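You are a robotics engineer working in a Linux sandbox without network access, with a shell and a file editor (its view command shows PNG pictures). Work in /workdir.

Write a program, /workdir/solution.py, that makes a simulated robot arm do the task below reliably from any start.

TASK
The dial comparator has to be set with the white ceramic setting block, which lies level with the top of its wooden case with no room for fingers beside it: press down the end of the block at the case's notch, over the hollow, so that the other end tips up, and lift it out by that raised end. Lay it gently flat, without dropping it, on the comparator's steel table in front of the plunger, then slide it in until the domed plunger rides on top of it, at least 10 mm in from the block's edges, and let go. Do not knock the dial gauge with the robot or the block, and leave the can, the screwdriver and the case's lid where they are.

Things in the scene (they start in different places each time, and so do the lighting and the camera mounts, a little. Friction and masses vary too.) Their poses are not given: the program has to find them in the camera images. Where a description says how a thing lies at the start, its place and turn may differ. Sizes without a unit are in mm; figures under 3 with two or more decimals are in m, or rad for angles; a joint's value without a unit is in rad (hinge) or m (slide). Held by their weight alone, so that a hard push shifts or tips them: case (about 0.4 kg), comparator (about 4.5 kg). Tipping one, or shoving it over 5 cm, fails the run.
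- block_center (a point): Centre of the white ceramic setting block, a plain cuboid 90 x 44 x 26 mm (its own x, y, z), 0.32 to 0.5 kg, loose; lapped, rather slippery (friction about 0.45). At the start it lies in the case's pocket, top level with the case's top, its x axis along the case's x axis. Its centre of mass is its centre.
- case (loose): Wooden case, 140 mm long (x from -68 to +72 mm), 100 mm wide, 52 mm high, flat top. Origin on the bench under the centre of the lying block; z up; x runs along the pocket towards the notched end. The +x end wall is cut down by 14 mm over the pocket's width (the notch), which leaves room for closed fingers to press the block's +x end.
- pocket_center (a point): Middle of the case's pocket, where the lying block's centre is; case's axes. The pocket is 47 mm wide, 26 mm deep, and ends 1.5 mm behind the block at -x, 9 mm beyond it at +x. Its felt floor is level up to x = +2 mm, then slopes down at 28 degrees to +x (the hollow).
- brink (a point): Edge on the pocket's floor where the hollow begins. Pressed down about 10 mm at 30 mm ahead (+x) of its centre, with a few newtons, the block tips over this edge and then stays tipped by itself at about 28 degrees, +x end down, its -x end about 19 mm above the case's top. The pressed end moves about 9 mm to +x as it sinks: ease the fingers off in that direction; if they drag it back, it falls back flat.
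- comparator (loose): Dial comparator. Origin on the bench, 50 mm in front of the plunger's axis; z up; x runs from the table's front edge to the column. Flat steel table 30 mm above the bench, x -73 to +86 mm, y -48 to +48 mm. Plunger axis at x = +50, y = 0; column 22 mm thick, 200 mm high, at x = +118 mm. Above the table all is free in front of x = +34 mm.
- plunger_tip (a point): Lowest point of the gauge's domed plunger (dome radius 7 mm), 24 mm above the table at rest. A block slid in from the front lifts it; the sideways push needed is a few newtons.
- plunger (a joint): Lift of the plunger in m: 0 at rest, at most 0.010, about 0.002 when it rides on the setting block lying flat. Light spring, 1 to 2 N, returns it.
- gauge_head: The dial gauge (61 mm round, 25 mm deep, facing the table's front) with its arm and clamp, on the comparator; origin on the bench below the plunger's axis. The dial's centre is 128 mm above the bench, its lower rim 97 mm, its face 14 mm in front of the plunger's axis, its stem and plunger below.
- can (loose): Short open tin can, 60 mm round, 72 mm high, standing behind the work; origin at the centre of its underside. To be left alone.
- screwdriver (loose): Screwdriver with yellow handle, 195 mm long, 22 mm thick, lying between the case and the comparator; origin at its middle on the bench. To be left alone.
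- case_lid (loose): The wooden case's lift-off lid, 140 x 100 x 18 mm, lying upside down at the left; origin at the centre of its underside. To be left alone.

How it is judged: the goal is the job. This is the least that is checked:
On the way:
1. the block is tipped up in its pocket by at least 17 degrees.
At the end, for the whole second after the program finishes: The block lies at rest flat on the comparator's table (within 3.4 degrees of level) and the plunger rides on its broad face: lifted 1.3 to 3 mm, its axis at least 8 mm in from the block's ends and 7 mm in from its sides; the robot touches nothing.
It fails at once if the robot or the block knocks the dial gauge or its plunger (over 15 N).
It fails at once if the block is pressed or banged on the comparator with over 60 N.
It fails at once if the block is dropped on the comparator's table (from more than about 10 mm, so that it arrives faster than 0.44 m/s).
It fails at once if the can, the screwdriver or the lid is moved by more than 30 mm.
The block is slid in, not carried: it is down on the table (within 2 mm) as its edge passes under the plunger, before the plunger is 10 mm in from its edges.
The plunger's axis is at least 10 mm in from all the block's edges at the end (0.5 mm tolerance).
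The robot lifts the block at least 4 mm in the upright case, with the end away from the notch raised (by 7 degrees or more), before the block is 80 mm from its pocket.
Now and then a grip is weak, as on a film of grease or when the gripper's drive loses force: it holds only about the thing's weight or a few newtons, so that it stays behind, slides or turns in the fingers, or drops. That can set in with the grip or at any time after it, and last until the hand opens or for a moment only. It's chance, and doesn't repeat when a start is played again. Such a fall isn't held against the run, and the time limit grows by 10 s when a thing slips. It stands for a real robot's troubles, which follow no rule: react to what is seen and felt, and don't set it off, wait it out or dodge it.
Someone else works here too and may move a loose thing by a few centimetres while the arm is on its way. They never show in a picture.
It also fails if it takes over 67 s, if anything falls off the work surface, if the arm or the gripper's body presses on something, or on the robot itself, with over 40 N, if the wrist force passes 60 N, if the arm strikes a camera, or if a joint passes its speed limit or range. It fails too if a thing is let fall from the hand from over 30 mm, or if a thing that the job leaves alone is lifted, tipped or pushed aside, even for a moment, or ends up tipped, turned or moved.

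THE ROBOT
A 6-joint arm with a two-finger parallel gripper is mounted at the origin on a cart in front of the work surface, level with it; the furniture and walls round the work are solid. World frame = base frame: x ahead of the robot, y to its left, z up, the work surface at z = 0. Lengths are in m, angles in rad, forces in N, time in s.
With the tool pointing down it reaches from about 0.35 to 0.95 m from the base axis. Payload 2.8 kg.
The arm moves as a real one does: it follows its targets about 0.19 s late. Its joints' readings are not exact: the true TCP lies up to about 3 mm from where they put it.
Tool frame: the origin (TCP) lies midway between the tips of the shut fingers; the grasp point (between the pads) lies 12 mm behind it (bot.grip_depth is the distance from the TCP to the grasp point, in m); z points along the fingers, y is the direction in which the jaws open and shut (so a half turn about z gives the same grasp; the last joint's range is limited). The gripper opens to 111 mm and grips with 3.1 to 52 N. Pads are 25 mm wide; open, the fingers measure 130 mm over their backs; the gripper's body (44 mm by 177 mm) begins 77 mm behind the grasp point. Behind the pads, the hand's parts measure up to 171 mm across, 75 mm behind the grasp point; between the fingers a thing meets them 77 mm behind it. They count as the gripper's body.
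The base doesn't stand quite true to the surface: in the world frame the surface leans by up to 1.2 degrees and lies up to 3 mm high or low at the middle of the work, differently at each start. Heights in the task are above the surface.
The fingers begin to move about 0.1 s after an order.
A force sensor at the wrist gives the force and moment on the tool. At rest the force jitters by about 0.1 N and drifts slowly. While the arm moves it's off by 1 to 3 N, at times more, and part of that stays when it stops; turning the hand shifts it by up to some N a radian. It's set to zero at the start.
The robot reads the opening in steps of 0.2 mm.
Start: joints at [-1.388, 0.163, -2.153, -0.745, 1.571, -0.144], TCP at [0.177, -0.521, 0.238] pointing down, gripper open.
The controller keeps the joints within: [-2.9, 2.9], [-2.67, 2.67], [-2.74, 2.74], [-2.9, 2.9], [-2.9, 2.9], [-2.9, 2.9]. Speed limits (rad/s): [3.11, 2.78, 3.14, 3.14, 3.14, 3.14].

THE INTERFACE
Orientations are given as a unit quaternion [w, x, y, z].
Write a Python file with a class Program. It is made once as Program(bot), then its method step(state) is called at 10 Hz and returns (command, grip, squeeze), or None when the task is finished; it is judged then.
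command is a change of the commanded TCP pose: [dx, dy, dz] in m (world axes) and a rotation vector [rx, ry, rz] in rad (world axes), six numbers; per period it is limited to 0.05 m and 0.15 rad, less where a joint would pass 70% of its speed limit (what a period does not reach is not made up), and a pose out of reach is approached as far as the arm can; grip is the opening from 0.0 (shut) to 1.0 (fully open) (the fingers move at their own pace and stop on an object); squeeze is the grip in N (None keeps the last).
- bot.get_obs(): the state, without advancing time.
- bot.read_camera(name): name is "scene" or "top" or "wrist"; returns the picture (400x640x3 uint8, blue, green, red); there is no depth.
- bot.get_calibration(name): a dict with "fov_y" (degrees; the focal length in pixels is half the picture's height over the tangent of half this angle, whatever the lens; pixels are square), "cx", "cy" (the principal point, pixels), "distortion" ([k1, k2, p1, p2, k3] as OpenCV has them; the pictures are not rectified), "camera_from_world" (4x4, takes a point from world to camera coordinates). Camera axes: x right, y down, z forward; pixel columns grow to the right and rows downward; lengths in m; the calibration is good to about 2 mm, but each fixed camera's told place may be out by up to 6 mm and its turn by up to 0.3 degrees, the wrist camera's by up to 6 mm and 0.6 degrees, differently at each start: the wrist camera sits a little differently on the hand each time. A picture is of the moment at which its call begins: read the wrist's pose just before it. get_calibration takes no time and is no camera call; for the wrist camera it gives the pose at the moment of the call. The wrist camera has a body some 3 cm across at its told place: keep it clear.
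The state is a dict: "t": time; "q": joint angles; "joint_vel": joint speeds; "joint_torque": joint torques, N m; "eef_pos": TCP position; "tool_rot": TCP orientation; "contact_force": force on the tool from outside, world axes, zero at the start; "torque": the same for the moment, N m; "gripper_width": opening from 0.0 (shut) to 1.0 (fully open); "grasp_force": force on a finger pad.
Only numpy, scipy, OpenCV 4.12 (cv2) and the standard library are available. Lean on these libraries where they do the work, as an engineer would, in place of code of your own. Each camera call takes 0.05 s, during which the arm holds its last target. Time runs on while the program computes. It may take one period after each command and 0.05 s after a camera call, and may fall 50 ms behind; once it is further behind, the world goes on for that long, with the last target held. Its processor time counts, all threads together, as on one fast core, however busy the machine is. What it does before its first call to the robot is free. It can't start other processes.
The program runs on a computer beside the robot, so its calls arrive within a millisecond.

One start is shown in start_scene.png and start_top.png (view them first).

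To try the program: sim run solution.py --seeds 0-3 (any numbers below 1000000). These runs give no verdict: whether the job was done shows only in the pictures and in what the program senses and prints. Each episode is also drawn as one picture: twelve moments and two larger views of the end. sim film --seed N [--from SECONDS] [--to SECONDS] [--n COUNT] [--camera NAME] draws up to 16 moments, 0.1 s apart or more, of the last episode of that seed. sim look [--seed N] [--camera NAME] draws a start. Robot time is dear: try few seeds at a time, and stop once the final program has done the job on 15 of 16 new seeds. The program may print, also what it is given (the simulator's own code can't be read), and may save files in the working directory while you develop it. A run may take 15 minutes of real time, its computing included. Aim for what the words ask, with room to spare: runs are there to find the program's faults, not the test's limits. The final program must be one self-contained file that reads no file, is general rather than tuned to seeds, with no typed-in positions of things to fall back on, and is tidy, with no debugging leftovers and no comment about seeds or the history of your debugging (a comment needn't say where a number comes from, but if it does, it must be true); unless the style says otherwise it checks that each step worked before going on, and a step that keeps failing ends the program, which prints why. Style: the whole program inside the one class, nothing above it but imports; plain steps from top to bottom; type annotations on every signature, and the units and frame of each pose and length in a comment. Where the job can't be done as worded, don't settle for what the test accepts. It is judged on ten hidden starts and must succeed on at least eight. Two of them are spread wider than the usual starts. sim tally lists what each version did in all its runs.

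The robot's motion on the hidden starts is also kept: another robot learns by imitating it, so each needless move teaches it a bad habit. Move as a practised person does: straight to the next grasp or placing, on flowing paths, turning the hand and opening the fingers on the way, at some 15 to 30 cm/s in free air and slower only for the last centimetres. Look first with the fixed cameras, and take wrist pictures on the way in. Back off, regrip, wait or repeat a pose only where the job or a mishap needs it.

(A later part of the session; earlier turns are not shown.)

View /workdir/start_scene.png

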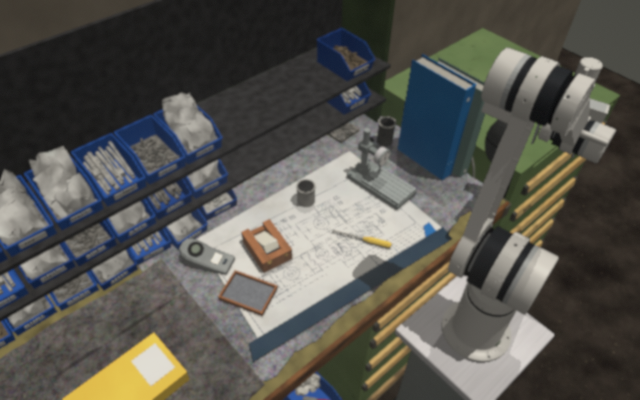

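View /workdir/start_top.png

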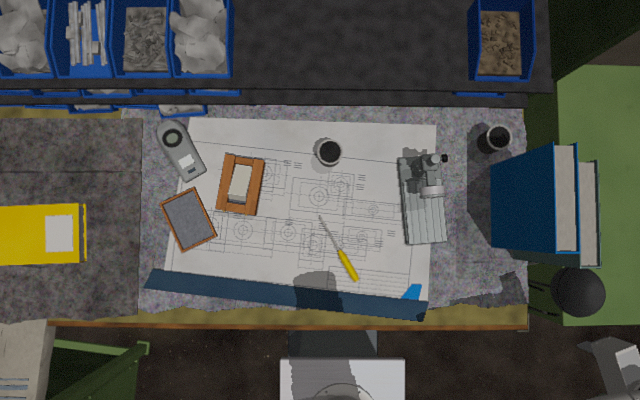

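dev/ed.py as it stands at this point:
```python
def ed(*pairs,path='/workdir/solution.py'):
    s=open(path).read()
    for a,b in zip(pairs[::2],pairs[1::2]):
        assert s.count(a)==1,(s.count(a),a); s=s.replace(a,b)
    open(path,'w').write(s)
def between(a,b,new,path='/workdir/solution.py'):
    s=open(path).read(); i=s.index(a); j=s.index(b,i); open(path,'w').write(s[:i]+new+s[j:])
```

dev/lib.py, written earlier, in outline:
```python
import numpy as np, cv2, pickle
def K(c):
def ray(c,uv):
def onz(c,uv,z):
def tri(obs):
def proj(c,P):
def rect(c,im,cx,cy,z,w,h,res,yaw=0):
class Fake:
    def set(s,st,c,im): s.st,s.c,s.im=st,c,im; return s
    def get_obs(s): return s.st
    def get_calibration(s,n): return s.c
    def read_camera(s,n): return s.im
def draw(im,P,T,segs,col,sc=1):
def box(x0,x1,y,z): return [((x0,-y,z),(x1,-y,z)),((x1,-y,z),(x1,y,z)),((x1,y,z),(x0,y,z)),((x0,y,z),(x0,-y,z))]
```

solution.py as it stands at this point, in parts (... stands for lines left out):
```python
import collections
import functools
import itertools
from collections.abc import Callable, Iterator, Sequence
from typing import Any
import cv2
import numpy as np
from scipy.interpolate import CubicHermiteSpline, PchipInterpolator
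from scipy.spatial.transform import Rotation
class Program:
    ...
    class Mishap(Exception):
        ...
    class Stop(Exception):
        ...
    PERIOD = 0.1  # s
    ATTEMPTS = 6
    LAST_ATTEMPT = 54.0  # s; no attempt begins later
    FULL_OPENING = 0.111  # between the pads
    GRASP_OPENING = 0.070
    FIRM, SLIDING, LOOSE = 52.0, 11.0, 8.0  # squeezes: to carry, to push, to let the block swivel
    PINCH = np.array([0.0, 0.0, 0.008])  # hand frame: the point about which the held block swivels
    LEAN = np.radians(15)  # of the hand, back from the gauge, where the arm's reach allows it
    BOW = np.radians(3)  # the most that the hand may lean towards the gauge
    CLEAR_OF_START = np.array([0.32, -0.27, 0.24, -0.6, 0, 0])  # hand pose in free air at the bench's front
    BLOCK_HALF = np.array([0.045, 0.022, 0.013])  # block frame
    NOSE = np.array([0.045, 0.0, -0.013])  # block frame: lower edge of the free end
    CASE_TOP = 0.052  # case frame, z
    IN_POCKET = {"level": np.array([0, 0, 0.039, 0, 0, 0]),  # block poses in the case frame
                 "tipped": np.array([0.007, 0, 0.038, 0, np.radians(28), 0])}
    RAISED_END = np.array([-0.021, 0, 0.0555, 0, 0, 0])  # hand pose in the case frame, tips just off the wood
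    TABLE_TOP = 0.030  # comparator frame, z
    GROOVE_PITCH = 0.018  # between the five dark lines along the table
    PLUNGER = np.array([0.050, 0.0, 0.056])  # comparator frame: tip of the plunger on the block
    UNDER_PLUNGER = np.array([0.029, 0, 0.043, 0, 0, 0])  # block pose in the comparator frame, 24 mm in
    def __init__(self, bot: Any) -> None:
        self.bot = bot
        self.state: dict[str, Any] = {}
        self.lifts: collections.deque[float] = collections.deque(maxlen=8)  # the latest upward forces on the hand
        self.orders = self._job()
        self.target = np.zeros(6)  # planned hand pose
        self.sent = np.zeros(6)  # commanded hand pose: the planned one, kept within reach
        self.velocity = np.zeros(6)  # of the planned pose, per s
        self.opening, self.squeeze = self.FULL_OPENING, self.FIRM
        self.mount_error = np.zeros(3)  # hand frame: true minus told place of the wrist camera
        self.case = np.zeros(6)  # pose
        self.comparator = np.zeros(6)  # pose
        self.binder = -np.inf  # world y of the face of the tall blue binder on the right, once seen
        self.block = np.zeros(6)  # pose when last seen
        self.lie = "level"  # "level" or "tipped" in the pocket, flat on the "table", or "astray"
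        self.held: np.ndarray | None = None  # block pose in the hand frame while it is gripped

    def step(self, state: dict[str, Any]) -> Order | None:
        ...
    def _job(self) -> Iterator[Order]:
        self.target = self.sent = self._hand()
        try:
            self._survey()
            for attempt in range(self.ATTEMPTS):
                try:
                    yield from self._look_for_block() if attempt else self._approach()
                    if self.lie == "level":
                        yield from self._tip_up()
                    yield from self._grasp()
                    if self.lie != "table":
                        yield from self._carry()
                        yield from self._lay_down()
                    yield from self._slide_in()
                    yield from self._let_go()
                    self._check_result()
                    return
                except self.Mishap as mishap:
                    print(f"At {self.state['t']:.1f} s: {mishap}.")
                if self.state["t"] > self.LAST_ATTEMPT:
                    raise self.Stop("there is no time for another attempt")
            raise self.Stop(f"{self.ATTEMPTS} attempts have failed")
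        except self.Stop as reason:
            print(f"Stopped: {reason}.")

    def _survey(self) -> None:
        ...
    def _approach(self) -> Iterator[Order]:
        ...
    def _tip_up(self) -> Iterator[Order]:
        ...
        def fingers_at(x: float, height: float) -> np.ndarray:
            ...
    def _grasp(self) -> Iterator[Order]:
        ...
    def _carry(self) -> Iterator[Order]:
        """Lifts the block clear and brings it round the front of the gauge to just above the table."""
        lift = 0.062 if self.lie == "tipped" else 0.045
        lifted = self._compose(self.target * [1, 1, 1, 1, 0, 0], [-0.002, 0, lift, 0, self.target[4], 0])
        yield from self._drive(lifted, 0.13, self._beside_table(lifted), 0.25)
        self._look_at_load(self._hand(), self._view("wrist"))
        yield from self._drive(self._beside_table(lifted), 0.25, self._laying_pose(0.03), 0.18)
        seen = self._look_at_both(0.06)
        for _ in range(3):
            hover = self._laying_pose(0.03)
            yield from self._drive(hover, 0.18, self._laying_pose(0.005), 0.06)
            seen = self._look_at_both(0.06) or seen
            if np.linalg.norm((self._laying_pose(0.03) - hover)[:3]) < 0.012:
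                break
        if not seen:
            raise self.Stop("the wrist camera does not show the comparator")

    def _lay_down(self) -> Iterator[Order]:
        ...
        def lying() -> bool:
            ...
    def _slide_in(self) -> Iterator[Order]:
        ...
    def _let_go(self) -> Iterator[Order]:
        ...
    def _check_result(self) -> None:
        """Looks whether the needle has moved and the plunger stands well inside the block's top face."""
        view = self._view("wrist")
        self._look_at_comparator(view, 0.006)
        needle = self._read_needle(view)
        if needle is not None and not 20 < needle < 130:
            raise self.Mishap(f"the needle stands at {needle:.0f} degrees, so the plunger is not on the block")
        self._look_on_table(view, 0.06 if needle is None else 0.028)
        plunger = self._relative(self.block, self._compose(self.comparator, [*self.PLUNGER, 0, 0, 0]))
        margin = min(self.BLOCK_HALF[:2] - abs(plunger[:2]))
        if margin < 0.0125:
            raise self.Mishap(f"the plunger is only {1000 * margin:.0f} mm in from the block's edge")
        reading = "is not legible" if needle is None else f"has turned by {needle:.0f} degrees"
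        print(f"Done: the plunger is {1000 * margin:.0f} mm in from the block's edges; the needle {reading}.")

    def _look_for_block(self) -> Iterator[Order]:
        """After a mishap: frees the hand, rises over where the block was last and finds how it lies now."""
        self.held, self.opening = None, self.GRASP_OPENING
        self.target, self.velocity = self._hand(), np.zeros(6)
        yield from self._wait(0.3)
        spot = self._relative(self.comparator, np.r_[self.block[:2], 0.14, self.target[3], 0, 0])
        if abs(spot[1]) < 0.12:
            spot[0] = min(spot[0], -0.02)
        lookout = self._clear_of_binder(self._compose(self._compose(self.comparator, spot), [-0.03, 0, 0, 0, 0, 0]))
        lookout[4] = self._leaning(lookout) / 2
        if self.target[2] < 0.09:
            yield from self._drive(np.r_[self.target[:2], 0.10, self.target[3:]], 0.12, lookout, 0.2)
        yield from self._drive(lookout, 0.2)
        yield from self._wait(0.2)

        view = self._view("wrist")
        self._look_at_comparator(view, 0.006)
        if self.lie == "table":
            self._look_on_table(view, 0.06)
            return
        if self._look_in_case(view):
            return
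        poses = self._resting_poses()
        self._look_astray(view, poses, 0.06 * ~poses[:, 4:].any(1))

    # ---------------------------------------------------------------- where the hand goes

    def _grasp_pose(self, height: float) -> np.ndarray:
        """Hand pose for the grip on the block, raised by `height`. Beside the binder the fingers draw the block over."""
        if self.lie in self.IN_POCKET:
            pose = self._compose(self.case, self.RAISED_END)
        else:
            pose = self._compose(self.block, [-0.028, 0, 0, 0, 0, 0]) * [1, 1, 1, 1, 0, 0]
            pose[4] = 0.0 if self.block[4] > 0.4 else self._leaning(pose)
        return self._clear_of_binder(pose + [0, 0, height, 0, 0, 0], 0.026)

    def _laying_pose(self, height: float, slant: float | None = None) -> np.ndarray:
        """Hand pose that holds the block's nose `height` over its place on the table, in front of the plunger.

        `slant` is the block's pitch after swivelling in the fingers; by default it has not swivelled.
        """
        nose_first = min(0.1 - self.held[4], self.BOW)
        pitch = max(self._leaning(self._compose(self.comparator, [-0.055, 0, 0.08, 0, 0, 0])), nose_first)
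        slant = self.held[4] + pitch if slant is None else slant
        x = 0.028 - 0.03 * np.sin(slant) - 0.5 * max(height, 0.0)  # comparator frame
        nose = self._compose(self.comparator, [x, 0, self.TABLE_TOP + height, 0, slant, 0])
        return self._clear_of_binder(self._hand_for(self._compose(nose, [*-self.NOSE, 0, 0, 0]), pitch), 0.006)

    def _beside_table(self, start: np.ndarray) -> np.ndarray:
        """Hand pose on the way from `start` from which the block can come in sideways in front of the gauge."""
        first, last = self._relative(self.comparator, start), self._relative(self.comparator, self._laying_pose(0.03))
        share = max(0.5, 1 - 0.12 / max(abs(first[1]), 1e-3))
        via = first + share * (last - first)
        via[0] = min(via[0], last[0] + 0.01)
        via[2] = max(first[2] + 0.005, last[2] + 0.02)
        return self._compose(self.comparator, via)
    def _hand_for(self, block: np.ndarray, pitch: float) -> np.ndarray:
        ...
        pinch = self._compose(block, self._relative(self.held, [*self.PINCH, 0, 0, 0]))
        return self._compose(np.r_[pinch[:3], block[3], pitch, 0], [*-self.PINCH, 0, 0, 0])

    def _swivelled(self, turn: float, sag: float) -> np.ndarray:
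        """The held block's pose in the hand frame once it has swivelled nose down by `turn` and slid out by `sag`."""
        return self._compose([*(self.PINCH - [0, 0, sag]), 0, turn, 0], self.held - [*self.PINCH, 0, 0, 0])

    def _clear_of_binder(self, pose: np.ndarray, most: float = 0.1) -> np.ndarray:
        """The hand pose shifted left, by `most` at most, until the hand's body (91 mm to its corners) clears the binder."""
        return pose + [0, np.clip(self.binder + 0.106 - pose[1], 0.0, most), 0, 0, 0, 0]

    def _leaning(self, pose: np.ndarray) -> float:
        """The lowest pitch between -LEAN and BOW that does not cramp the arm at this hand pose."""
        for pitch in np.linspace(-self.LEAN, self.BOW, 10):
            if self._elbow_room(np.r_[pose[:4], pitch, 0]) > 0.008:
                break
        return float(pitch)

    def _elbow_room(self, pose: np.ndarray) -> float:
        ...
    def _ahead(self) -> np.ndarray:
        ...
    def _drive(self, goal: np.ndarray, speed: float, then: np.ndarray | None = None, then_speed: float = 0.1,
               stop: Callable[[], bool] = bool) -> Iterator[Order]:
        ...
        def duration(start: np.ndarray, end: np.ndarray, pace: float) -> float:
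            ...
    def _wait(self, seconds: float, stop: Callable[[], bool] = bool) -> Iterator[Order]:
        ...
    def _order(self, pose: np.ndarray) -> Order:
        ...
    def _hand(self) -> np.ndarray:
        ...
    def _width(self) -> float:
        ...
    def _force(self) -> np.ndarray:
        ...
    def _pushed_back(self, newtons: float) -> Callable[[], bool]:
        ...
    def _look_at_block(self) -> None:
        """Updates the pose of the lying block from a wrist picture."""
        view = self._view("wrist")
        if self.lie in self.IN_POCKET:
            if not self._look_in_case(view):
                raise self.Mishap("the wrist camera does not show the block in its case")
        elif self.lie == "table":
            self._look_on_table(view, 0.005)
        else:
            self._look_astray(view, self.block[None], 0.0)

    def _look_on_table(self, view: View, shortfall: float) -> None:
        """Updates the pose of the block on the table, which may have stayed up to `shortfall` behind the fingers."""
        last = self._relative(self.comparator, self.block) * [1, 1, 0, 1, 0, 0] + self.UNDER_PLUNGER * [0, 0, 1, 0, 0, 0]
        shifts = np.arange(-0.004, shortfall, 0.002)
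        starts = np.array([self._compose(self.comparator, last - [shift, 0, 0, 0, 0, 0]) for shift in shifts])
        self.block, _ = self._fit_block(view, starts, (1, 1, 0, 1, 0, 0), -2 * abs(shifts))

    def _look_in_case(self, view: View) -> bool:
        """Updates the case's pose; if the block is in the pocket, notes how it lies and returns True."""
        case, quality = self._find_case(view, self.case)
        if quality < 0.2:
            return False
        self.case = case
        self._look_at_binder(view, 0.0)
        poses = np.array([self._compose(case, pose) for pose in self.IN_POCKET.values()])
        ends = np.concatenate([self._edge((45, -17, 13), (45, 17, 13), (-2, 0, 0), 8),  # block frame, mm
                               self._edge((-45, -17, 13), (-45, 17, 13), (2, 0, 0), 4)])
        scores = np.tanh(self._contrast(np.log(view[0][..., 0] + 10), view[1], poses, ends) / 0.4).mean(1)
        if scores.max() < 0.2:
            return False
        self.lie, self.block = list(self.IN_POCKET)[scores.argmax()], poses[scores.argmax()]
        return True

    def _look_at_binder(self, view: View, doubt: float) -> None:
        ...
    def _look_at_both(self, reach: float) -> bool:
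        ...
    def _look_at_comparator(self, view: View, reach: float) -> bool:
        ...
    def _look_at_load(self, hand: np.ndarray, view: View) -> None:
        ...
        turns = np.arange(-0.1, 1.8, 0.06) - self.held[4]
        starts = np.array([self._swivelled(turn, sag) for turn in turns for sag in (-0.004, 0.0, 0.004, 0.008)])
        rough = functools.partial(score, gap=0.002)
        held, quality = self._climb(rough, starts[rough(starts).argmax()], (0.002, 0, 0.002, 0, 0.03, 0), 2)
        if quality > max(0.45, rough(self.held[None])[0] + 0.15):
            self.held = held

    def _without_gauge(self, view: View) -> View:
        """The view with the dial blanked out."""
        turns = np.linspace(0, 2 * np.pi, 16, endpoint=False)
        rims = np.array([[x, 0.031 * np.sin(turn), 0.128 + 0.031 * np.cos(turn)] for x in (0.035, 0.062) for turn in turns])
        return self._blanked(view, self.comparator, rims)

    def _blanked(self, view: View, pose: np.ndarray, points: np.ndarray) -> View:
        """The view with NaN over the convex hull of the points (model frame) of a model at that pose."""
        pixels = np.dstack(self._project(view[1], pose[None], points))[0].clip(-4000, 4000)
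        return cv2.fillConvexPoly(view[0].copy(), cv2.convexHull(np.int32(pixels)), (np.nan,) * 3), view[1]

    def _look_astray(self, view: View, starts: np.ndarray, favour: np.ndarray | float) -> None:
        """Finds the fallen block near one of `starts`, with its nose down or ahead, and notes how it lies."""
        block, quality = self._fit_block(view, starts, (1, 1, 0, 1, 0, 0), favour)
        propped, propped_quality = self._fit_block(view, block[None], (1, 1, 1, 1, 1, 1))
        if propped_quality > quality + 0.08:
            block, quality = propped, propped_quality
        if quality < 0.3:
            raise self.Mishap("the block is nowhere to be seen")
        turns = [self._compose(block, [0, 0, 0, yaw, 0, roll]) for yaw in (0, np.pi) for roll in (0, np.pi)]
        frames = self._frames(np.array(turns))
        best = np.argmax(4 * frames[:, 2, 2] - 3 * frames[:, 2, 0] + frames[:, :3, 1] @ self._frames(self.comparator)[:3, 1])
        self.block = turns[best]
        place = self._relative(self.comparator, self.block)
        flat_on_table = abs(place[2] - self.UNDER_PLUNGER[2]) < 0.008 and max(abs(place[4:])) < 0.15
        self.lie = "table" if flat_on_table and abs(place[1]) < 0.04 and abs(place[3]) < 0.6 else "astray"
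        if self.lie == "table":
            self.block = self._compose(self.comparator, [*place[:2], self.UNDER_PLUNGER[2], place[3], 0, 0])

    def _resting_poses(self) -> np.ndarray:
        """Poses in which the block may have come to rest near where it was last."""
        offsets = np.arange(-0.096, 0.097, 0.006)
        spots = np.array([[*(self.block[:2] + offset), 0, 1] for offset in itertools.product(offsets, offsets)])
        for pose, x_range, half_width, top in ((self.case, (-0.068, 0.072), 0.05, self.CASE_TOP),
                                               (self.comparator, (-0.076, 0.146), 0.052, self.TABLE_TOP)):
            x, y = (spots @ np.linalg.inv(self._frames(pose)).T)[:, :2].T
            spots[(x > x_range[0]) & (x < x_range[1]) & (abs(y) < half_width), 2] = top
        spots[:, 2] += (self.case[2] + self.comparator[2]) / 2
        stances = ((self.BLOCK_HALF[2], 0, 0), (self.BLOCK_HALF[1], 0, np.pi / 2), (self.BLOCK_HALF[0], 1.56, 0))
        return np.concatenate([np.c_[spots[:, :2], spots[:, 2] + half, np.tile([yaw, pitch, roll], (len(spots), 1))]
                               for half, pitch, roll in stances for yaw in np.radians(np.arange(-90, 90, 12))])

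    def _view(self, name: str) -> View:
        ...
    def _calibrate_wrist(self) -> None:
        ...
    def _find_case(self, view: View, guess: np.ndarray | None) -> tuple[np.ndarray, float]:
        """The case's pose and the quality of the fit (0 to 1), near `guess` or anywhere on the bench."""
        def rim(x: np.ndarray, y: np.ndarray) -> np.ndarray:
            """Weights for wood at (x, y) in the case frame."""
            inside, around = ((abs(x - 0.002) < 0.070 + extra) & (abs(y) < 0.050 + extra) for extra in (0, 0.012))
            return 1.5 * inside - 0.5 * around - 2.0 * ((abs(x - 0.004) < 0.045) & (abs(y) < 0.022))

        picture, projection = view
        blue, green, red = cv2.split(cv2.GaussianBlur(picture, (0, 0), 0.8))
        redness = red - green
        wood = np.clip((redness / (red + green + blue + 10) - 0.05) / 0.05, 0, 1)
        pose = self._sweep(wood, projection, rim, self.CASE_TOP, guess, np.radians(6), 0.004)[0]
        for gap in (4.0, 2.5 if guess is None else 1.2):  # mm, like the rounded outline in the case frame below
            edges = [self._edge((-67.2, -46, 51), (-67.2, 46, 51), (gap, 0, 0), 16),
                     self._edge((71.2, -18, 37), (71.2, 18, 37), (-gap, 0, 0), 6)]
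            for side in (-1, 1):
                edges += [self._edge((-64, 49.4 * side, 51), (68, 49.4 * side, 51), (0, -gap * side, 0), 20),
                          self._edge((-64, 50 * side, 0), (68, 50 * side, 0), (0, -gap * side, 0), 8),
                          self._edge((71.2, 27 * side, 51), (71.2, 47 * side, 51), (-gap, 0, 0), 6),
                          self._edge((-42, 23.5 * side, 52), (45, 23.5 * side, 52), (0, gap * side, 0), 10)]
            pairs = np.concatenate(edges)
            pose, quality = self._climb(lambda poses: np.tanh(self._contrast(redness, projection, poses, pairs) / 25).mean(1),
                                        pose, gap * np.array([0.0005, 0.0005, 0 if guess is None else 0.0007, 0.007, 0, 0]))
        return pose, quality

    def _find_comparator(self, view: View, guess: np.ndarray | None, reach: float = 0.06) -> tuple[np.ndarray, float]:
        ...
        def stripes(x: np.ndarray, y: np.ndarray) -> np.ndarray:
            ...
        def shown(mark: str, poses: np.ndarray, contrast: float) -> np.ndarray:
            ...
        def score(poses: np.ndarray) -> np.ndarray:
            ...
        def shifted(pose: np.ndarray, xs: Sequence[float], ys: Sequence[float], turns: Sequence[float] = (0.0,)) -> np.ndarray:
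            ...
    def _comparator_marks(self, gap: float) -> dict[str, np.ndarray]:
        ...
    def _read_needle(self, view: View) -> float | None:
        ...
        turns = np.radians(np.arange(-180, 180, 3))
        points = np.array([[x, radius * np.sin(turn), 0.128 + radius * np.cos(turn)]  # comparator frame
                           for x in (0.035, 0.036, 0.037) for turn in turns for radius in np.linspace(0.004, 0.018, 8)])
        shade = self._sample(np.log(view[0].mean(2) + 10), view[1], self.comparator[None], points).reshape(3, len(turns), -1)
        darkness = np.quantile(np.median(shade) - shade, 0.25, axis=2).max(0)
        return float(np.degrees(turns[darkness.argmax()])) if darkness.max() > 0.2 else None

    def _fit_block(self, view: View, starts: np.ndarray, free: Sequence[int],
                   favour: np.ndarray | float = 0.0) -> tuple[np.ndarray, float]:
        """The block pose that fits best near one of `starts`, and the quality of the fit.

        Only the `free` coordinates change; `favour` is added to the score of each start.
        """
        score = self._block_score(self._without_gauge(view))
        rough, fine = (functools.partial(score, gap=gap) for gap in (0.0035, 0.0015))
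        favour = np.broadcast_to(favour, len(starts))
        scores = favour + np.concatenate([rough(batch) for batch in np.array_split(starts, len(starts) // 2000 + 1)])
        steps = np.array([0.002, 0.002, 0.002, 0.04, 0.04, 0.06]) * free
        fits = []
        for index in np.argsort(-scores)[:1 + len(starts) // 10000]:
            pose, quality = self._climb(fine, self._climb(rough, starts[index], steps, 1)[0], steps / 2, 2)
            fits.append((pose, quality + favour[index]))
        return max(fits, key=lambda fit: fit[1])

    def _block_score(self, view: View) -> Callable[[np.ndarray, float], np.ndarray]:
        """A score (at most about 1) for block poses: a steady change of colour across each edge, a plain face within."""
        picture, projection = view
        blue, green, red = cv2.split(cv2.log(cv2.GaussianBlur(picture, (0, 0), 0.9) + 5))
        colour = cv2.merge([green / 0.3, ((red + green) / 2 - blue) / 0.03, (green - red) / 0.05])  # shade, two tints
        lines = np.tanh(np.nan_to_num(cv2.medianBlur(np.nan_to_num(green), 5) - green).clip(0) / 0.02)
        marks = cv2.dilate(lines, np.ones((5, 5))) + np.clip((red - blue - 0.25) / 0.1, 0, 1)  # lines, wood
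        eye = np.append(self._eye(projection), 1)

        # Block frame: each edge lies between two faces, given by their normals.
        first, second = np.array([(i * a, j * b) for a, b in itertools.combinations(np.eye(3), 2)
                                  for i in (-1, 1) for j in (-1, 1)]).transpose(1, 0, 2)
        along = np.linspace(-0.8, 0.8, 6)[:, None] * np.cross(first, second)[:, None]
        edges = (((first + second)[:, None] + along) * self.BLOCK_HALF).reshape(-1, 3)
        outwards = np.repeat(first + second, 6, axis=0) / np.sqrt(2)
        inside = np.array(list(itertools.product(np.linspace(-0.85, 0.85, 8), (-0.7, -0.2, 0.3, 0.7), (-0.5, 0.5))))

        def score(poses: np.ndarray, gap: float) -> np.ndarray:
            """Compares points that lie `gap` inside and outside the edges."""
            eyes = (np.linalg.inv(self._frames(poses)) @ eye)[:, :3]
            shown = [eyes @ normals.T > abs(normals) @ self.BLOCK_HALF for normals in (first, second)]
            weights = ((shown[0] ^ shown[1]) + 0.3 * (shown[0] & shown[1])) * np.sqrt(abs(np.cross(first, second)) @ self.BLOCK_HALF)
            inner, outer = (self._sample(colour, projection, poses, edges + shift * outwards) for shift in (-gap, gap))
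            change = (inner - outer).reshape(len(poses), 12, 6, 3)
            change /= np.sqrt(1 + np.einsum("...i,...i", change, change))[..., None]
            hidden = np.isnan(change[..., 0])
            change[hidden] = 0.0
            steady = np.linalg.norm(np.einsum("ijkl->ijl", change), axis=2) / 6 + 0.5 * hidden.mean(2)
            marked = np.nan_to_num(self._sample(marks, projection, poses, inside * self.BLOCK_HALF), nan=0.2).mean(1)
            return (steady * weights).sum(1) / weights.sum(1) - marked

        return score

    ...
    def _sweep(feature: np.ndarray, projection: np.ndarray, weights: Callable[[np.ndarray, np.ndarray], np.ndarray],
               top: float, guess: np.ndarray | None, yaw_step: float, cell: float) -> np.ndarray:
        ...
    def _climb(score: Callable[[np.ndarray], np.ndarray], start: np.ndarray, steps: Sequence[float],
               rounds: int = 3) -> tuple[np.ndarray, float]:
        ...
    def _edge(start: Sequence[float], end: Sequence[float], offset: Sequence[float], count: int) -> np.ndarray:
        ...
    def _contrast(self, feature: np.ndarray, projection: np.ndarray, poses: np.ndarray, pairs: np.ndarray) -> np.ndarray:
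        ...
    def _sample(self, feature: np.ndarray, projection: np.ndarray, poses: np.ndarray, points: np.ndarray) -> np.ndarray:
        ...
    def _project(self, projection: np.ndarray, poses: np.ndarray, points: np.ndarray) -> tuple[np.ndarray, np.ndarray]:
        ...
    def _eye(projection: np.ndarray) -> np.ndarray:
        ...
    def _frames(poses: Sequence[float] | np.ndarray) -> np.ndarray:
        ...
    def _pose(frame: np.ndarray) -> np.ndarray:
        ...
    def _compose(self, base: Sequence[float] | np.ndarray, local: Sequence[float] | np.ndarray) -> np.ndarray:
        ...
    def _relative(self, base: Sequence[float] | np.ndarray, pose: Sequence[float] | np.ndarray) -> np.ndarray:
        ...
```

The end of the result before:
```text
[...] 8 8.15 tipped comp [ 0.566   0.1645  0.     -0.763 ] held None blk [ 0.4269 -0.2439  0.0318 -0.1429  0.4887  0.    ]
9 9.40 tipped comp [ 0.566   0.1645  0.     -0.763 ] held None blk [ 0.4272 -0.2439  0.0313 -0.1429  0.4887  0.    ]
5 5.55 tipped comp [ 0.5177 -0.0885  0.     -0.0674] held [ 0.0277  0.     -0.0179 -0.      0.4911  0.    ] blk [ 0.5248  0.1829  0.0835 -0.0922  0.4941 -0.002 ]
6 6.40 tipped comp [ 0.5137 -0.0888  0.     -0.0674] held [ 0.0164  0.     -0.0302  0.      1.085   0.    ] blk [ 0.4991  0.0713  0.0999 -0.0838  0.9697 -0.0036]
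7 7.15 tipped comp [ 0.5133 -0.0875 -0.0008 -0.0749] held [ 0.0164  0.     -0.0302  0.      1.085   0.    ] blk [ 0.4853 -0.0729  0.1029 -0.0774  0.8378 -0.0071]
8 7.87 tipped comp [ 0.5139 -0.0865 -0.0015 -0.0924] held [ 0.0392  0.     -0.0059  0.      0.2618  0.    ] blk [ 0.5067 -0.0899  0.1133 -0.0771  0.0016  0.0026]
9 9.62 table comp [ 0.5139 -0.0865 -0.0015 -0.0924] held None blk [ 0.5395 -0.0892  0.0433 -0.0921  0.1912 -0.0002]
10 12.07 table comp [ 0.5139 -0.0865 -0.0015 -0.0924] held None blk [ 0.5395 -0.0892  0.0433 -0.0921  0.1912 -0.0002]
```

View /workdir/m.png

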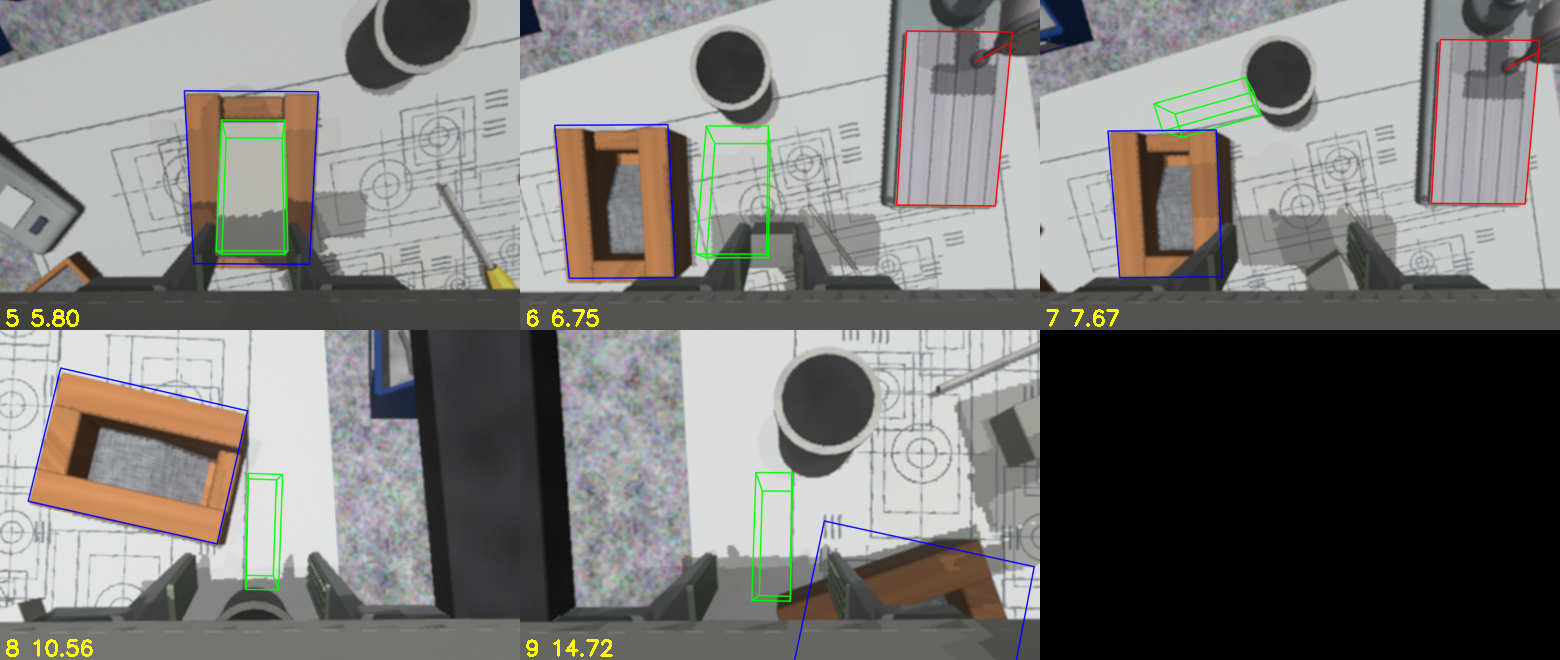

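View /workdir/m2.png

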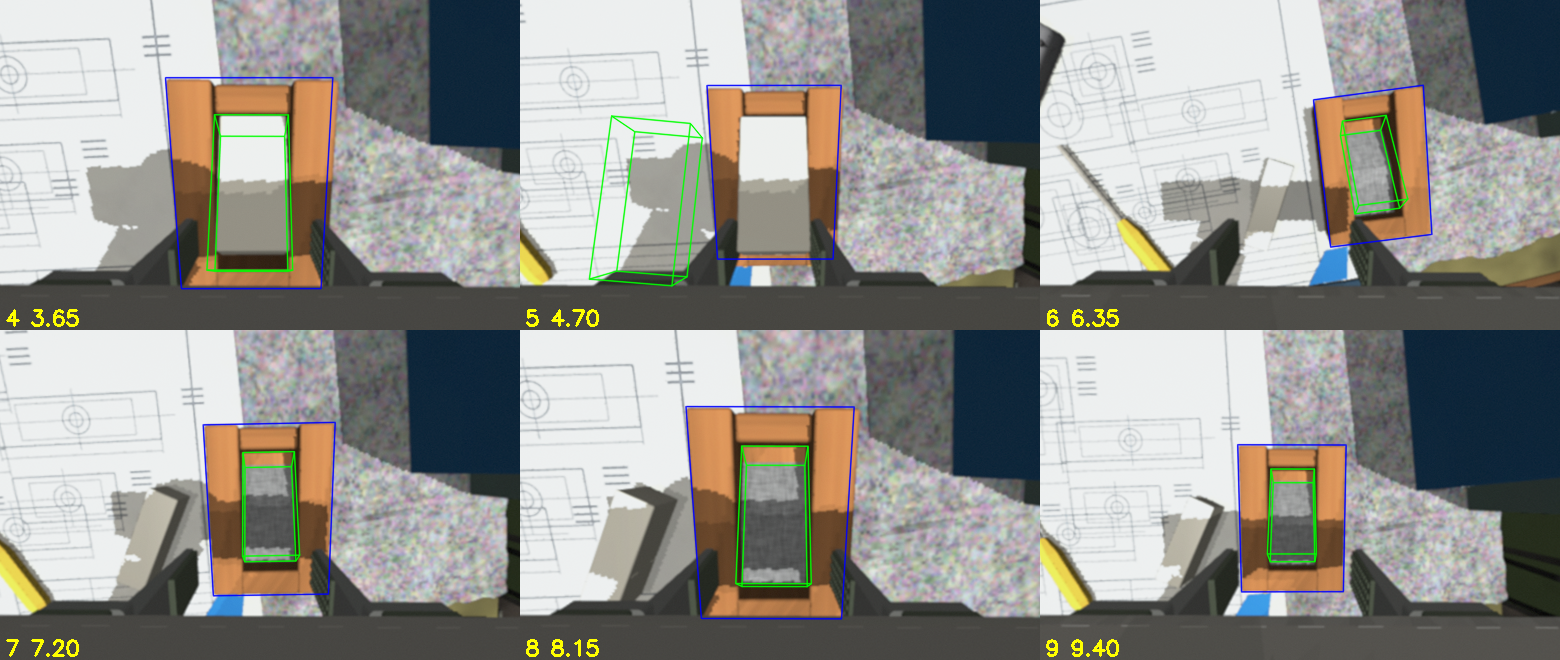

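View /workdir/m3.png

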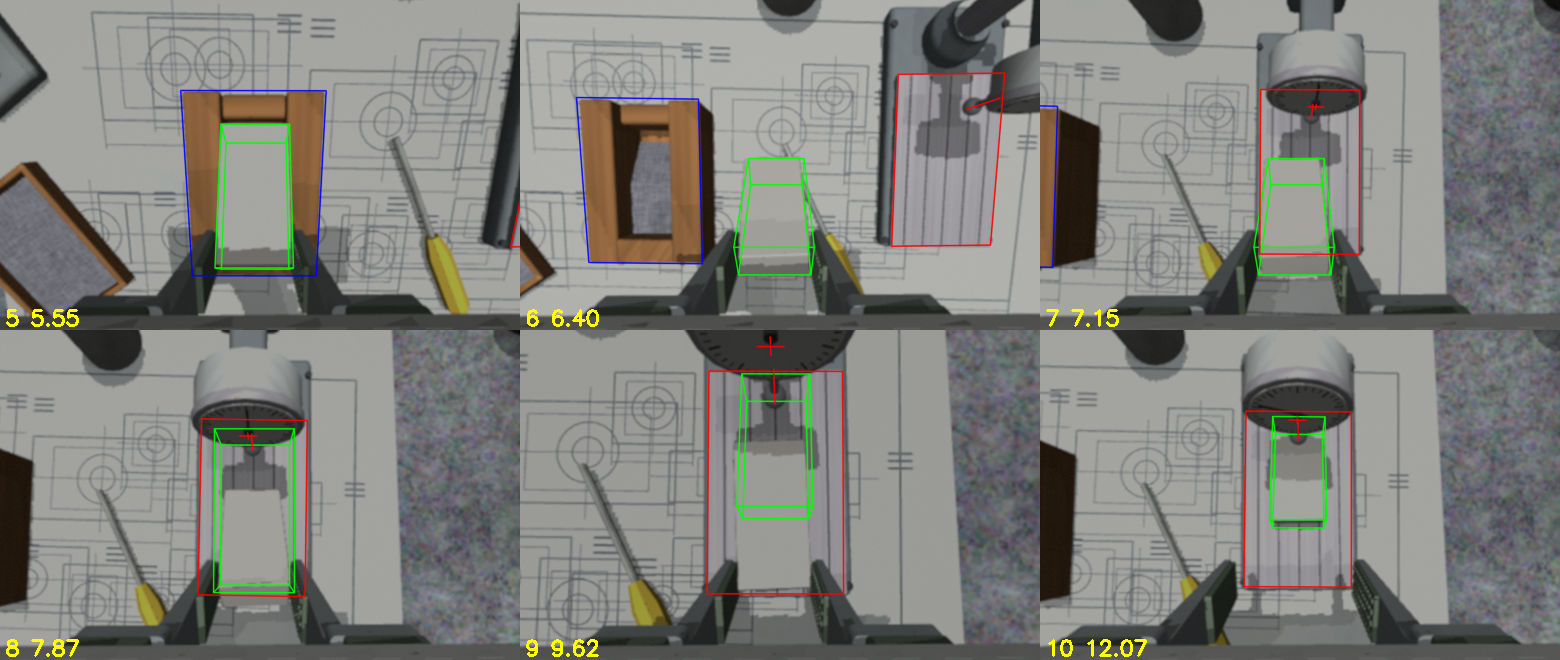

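```bash
cd /workdir; cat > dev/e7.py <<'E'
from ed import *
between('    def _look_for_block','    # ---------------------------------------------------------------- where','''    def _look_for_block(self) -> Iterator[Order]:
        """After a mishap: frees the hand, rises behind where the block was last and finds how it lies now."""
        def lookout(back: float, left: float, height: float) -> np.ndarray:
            """Hand pose at that height above the bench, offset from the block and never over the gauge."""
            spot = self._relative(self.comparator, np.r_[self.block[:2], height, yaw, 0, 0])
            spot[0] = min(spot[0], -0.02) if abs(spot[1]) < 0.14 else spot[0]
            pose = self._compose(self._compose(self.comparator, spot), [-back, left, 0, 0, 0, 0])
            return self._clear_of_binder(np.r_[pose[:4], min(self._leaning(pose), 0.0), 0])

        in_fingers = self._width() > 0.036
        self.held, self.opening = None, self.GRASP_OPENING
        self.target, self.velocity = self._hand(), np.zeros(6)
        yaw = np.clip(self.target[3], -0.8, 0.8)
        if in_fingers:
            yield from self._wait(0.2)
        in_place = self.lie == "table" or np.linalg.norm((self.block - self.case)[:2]) < 0.04
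        first = lookout(0.04, 0.0, 0.13) if in_place else lookout(0.06, 0.04, 0.17)
        if self.target[2] < 0.09:
            yield from self._drive(np.r_[self.target[:2], 0.10, self.target[3:]], 0.12, first, 0.2)
        yield from self._drive(first, 0.2)
        yield from self._wait(0.1)
        views = [self._without_hand(self._hand(), self._view("wrist"))]
        self._look_at_comparator(views[0], 0.006)
        if self.lie == "table":
            self._look_on_table(views[0], 0.06)
        elif not self._look_in_case(views[0]):
            yield from self._drive(lookout(0.09, -0.05, 0.19), 0.2)
            yield from self._wait(0.2)
            views.append(self._without_hand(self._hand(), self._view("wrist")))
            self._look_astray(views)

    def _topple(self) -> Iterator[Order]:
        """Pushes over a block that has fallen on its narrow side, and looks how it lies then."""
        def beside(offset: float, height: float) -> np.ndarray:
            """Hand pose that far to the block's left and that high above its centre."""
            return self._compose(self.block * [1, 1, 1, 1, 0, 0], [0, offset, height, 0, 0, 0])

        self.opening = 0.0
        side = self.free_side
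        yield from self._drive(beside(-0.030 * side, 0.06), 0.2, beside(-0.030 * side, 0.014), 0.04)
        touched = self._pushed_back(5.0)
        yield from self._drive(beside(-0.030 * side, 0.014), 0.04, stop=touched)
        if touched():
            raise self.Mishap("there is no room for the fingers beside the block")
        yield from self._drive(beside(0.010 * side, 0.014), 0.04, beside(0.015 * side, 0.05), 0.1)
        self.block = beside(0.035 * side, -0.009)
        yield from self._look_for_block()
        if self.lie == "side":
            raise self.Mishap("the block still lies on its side")

''')
between('    def _look_astray','    def _resting_poses','''    def _look_astray(self, views: Sequence[View]) -> None:
        """Finds the fallen block, names its axes so that its nose points down or ahead, and notes how it lies."""
        block, quality = self._fit_fallen(views, self._resting_poses())
        if quality < 0.3:
            raise self.Mishap("the block is nowhere to be seen")
        length, width = self._frames(block)[:3, :2].T  # world directions of its x and y axes
        if abs(width[2]) > 0.7:
            self.lie, self.block = "side", np.r_[block[:3], np.arctan(length[1] / length[0]), 0, np.pi / 2]
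            self.free_side = min((-1, 1), key=lambda side: self._clutter(views, side))
            return
        yaw = np.arctan(-width[0] / width[1])
        pitch = np.arctan(-length[2] / (length[:2] @ [np.cos(yaw), np.sin(yaw)]))
        if pitch < -1.0:
            pitch += np.pi
        elif pitch < -0.15 and abs(yaw) > 0.9:  # it is the far end that is raised, and the hand can get round to it
            yaw, pitch = yaw - np.copysign(np.pi, yaw), -pitch
        self.block = np.r_[block[:3], yaw, pitch, 0]
        place = self._relative(self.comparator, self.block)
        on_table = abs(place[2] - self.UNDER_PLUNGER[2]) < 0.008 and abs(place[1]) < 0.04 and abs(pitch) < 0.1
        self.lie = "table" if on_table and abs(place[3]) < 0.6 else "astray"

    def _clutter(self, views: Sequence[View], side: int) -> float:
        """How much lies in the way of toppling the block to its left (+1) or right (-1): coloured things, the comparator."""
        landing = [[x, side * y, -0.015] for x in np.linspace(-0.05, 0.05, 11) for y in np.linspace(0.03, 0.07, 9)]
        upright = self.block * [1, 1, 1, 1, 0, 0]
        colours = np.concatenate([self._sample(*view, upright[None], np.array(landing))[0] for view in views])
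        x, y = self._relative(self.comparator, self._compose(upright, [0, 0.05 * side, 0, 0, 0, 0]))[:2]
        in_comparator = abs(y) < 0.08 and -0.12 < x < 0.19
        return float(np.mean(colours.max(1) > 1.6 * colours.min(1)) + 0.1 * in_comparator + 0.01 * abs(y))

''')
between('    def _fit_block','    def _block_score','''    def _fit_fallen(self, views: Sequence[View], starts: np.ndarray) -> tuple[np.ndarray, float]:
        """The block pose near one of `starts` and its quality; it rests on a face unless it is clearly propped up."""
        scores = [self._block_score(self._without_gauge(view)) for view in views]

        def score(poses: np.ndarray, gap: float) -> np.ndarray:
            return np.mean([in_view(poses, gap) for in_view in scores], axis=0)

        block, quality = self._fit_block(score, starts, (1, 1, 0, 1, 0, 0))
        propped, propped_quality = self._fit_block(score, block[None], (1, 1, 1, 1, 1, 1))
        return (propped, propped_quality) if propped_quality > quality + 0.08 else (block, quality)

    def _fit_block(self, score: Callable[[np.ndarray, float], np.ndarray], starts: np.ndarray, free: Sequence[int],
                   favour: np.ndarray | float = 0.0) -> tuple[np.ndarray, float]:
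        """The block pose that scores best near one of `starts`, and that score.

        Only the `free` coordinates change; `favour` counts in the choice among the starts.
        """
        rough, fine = (functools.partial(score, gap=gap) for gap in (0.0035, 0.0018))
        scores = favour + np.concatenate([rough(batch) for batch in np.array_split(starts, len(starts) // 2000 + 1)])
        steps = np.array([0.002, 0.002, 0.002, 0.04, 0.04, 0.06]) * free
        best = starts[np.argsort(-scores)[:1 + len(starts) // 2000]]
        return max((self._climb(fine, self._climb(rough, start, steps, 1)[0], steps / 2, 2) for start in best), key=lambda fit: fit[1])

''')
between('    def _clear_of_binder','    def _leaning','''    def _clear_of_binder(self, pose: np.ndarray, most: float = 0.1) -> np.ndarray:
        """The hand pose shifted left, by `most` at most, until the hand's body is 12 mm from the binder."""
        corners = np.array(list(itertools.product((-0.022, 0.022), (-0.089, 0.089), (0.088, 0.16), [1])))  # hand frame
        rightmost = (corners @ self._frames(pose)[1]).min()
        return pose + [0, np.clip(self.binder + 0.012 - rightmost, 0.0, most), 0, 0, 0, 0]

''')
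ed('''                    yield from self._grasp()
''','''                    if self.lie == "side":
                        yield from self._topple()
                    yield from self._grasp()
''',
'''flat on the "table", or "astray"
''','''flat on the "table", on its "side", or "astray"
        self.free_side = 1  # which way a block on its side may be pushed over: +1 to its left, -1 to its right
''',
'''        lift = 0.062 if self.lie == "tipped" else 0.045
''','','[-0.002, 0, lift, 0,','[-0.002, 0, 0.062, 0,',
'''        view = self._view("wrist")
        if self.lie in self.IN_POCKET:''','''        view = self._without_hand(self._hand(), self._view("wrist"))
        if self.lie in self.IN_POCKET:''',
'''            self._look_astray(view, self.block[None], 0.0)
''','''            shifts = np.array(list(itertools.product(*[np.arange(-0.008, 0.009, 0.004)] * 2, [0], [0], [0], [0])))
            block, quality = self._fit_block(self._block_score(self._without_gauge(view)), self.block + shifts, (1, 1, 0, 1, 0, 0))
            if quality < 0.2:
                raise self.Mishap("the block is not where it seemed to be")
            self.block = block
''',
'self._fit_block(view, starts, (1, 1, 0, 1, 0, 0), -2 * abs(shifts))','self._fit_block(self._block_score(self._without_gauge(view)), starts, (1, 1, 0, 1, 0, 0), -2 * abs(shifts))',
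'''        if scores.max() < 0.2:
''','''        print('POCKET',scores.round(2),self._block_score(view)(poses,.003).round(2))
        if scores.max() < 0.2 or self._block_score(view)(poses, 0.003).max() < 0.3:
''',
'''        blue, green, red = cv2.split(cv2.GaussianBlur(picture, (0, 0), 0.8))
        redness = red - green
        wood = np.clip((redness / (red + green + blue + 10) - 0.05) / 0.05, 0, 1)
''','''        blue, green, red = cv2.split(cv2.GaussianBlur(picture, (0, 0), 0.8))
        redness = red - green
        wood = np.nan_to_num((redness / (red + green + blue + 10) - 0.05) / 0.05).clip(0, 1)
''',
'''    def _without_gauge''','''    def _without_hand(self, hand: np.ndarray, view: View) -> View:
        """The wrist view with the fingers and the hand's body blanked out; `hand` is the pose at the picture."""
        for side in (-1, 1):
            face = side * self._width() / 2
            finger = [[x, face + side * y, z] for x in (-0.013, 0.013) for y, z in ((0, 0), (0.008, 0), (0, 0.08), (0.02, 0.08))]
            view = self._blanked(view, hand, np.array(finger))
        return self._blanked(view, hand, np.array(list(itertools.product((-0.05, 0.024), (-0.12, 0.12), (0.072, 0.088)))))

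    def _without_gauge''',
'offsets = np.arange(-0.096, 0.097, 0.006)','offsets = np.arange(-0.108, 0.109, 0.006)',
)
E
python3 dev/e7.py
cat > dev/t10.py <<'E'
from lib import *
import sys,itertools; sys.path.insert(0,'.')
from solution import Program
f=Fake();g=Program(f);T=[]
for r in (11,14):
    log,p=load(r)
    for st,*_ in log[30:62:2]:
        f.st=st;h=g._hand();c=np.array(list(itertools.product((-0.022, 0.022), (-0.089, 0.089), (0.088, 0.16), [1])))@g._frames(h).T
        print(r,round(st['t'],1),c[c[:,1].argmin(),:3].round(4),h[3:].round(2),st['contact_force'][1].round())
for r in (4,5,6,7,8,9,10,11,13,15,16,17):
    log,p=load(r);print('run',r)
    for i,x in enumerate(p[2:10],2):
        if x[4]['held'] is not None or (i>4 and r not in(10,15,16,6)):continue
        f.set(*x[1:4]);g.state=x[1];g.mount_error=x[4]['mount'];g.case=x[4]['case'];v=g._without_hand(g._hand(),g._view('wrist'));g._look_in_case(v)
        if i==3:T.append(np.nan_to_num(v[0],nan=255).astype('uint8')[100:,100:540])
cv2.imwrite('m.png',np.vstack([np.hstack(T[i:i+4]) for i in (0,4,8)]))
E
python3 dev/t10.py
```

View /workdir/m.png

```text
11 3.1 [ 0.5828 -0.3798  0.2692] [ 0.15 -0.23 -0.01] 0.0
11 3.4 [ 0.5836 -0.3789  0.2464] [ 0.15 -0.26 -0.  ] 0.0
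11 3.6 [ 0.5811 -0.3802  0.2289] [ 0.14 -0.26  0.  ] 1.0
11 3.8 [ 0.5814 -0.381   0.2161] [ 0.14 -0.26  0.  ] -0.0
11 4.0 [ 0.5824 -0.3817  0.208 ] [ 0.13 -0.26 -0.  ] 0.0
11 4.2 [ 0.5837 -0.3824  0.2012] [ 0.13 -0.27 -0.  ] 23.0
11 4.4 [ 0.5848 -0.3826  0.197 ] [ 0.13 -0.27 -0.  ] 27.0
11 4.6 [ 0.585  -0.3826  0.1966] [ 0.13 -0.27 -0.  ] 21.0
11 4.8 [ 0.586  -0.3823  0.2004] [ 0.13 -0.26  0.01] 16.0
11 5.0 [ 0.588  -0.3821  0.2133] [ 0.13 -0.26  0.01] 18.0
11 5.2 [ 0.5881 -0.3821  0.2232] [ 0.13 -0.23  0.01] 32.0
11 5.4 [ 0.5809 -0.3821  0.237 ] [ 0.13 -0.15  0.01] 30.0
11 5.6 [ 0.5728 -0.3821  0.2499] [ 0.13 -0.06  0.01] 29.0
11 5.8 [ 0.5692 -0.3822  0.2551] [ 0.14 -0.02  0.01] 34.0
14 3.1 [ 0.5829 -0.3747  0.2675] [ 0.15 -0.23 -0.01] -0.0
14 3.4 [ 0.5827 -0.3769  0.2444] [ 0.14 -0.26 -0.  ] 0.0
14 3.6 [ 0.5824 -0.38    0.2307] [ 0.14 -0.26 -0.  ] 1.0
14 3.8 [ 0.582  -0.381   0.2168] [ 0.14 -0.26  0.  ] -0.0
14 4.0 [ 0.5829 -0.3816  0.2082] [ 0.14 -0.26 -0.  ] -1.0
14 4.2 [ 0.5843 -0.3823  0.201 ] [ 0.14 -0.26 -0.  ] 16.0
14 4.4 [ 0.5853 -0.3827  0.1974] [ 0.14 -0.27 -0.  ] 29.0
14 4.6 [ 0.5855 -0.3826  0.1969] [ 0.14 -0.27 -0.  ] 24.0
14 4.8 [ 0.5865 -0.3823  0.2015] [ 0.13 -0.26  0.01] 18.0
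14 5.0 [ 0.5886 -0.3821  0.2152] [ 0.13 -0.26  0.01] 20.0
14 5.2 [ 0.5885 -0.382   0.226 ] [ 0.13 -0.24  0.01] 25.0
14 5.4 [ 0.5804 -0.3819  0.241 ] [ 0.13 -0.15  0.  ] 13.0
14 5.6 [ 0.5712 -0.3817  0.2548] [ 0.13 -0.06 -0.  ] 4.0
14 5.8 [ 0.5696 -0.3815  0.1878] [ 0.13 -0.03 -0.  ] 0.0
14 6.0 [ 0.5688 -0.3812  0.2576] [ 0.13 -0.05 -0.  ] 0.0
14 6.2 [ 0.5591 -0.3776  0.2666] [ 0.13 -0.08  0.01] -1.0
run 4
POCKET [0.14 0.84] [0.71 0.9 ]
POCKET [-0.01  0.79] [0.73 0.91]
POCKET [0.02 0.66] [0.6  0.72]
run 5
POCKET [0.29 0.95] [0.63 0.9 ]
POCKET [-0.14  0.97] [0.67 0.95]
POCKET [0.01 0.67] [0.6  0.73]
run 6
POCKET [0.98 0.31] [0.89 0.71]
POCKET [0.66 0.  ] [0.53 0.27]
POCKET [0.01 0.65] [0.57 0.57]
POCKET [0.03 0.65] [0.58 0.67]
run 7
POCKET [-0.14  0.92] [0.78 0.89]
POCKET [-0.13  0.96] [0.69 0.91]
POCKET [0.01 0.66] [0.54 0.67]
run 8
POCKET [-0.06  0.97] [0.74 0.82]
POCKET [-0.04  0.97] [0.59 0.88]
POCKET [0.06 0.66] [0.6  0.69]
run 9
POCKET [0.32 0.85] [0.75 0.93]
POCKET [-0.25  0.9 ] [0.64 0.93]
POCKET [0.   0.67] [0.55 0.71]
run 10
POCKET [-0.14  0.59] [0.67 0.78]
POCKET [-0.07  0.6 ] [0.67 0.83]
POCKET [0.01 0.66] [0.59 0.7 ]
POCKET [-0.21  0.59] [0.66 0.81]
POCKET [-0.15  0.6 ] [0.65 0.8 ]
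POCKET [-0.17  0.61] [0.62 0.83]
POCKET [0.01 0.66] [0.57 0.7 ]
run 11
POCKET [1.  0.1] [0.96 0.77]
POCKET [0.66 0.33] [0.38 0.28]
POCKET [-0.01  0.66] [0.56 0.64]
run 13
POCKET [-0.04  0.97] [0.76 0.82]
POCKET [-0.11  0.98] [0.63 0.87]
POCKET [0.05 0.66] [0.59 0.68]
run 15
POCKET [-0.01  0.8 ] [0.63 0.84]
POCKET [-0.08  0.86] [0.65 0.87]
POCKET [-0.    0.66] [0.55 0.64]
POCKET [-0.02 -0.3 ] [-0.2  -0.51]
POCKET [-0.31  0.  ] [0.16 0.08]
run 16
POCKET [0.08 0.82] [0.69 0.81]
POCKET [-0.31  0.59] [0.58 0.83]
POCKET [0.   0.67] [0.56 0.66]
POCKET [-0.19  0.4 ] [ 0.07 -0.08]
POCKET [-0.21  0.62] [0.2  0.14]
POCKET [ 0.64 -0.35] [ 0.03 -0.09]
POCKET [0.15 0.42] [0.1  0.05]
run 17
POCKET [-0.17  0.88] [0.64 0.85]
POCKET [-0.2   0.95] [0.68 0.92]
POCKET [0.   0.67] [0.55 0.7 ]
```

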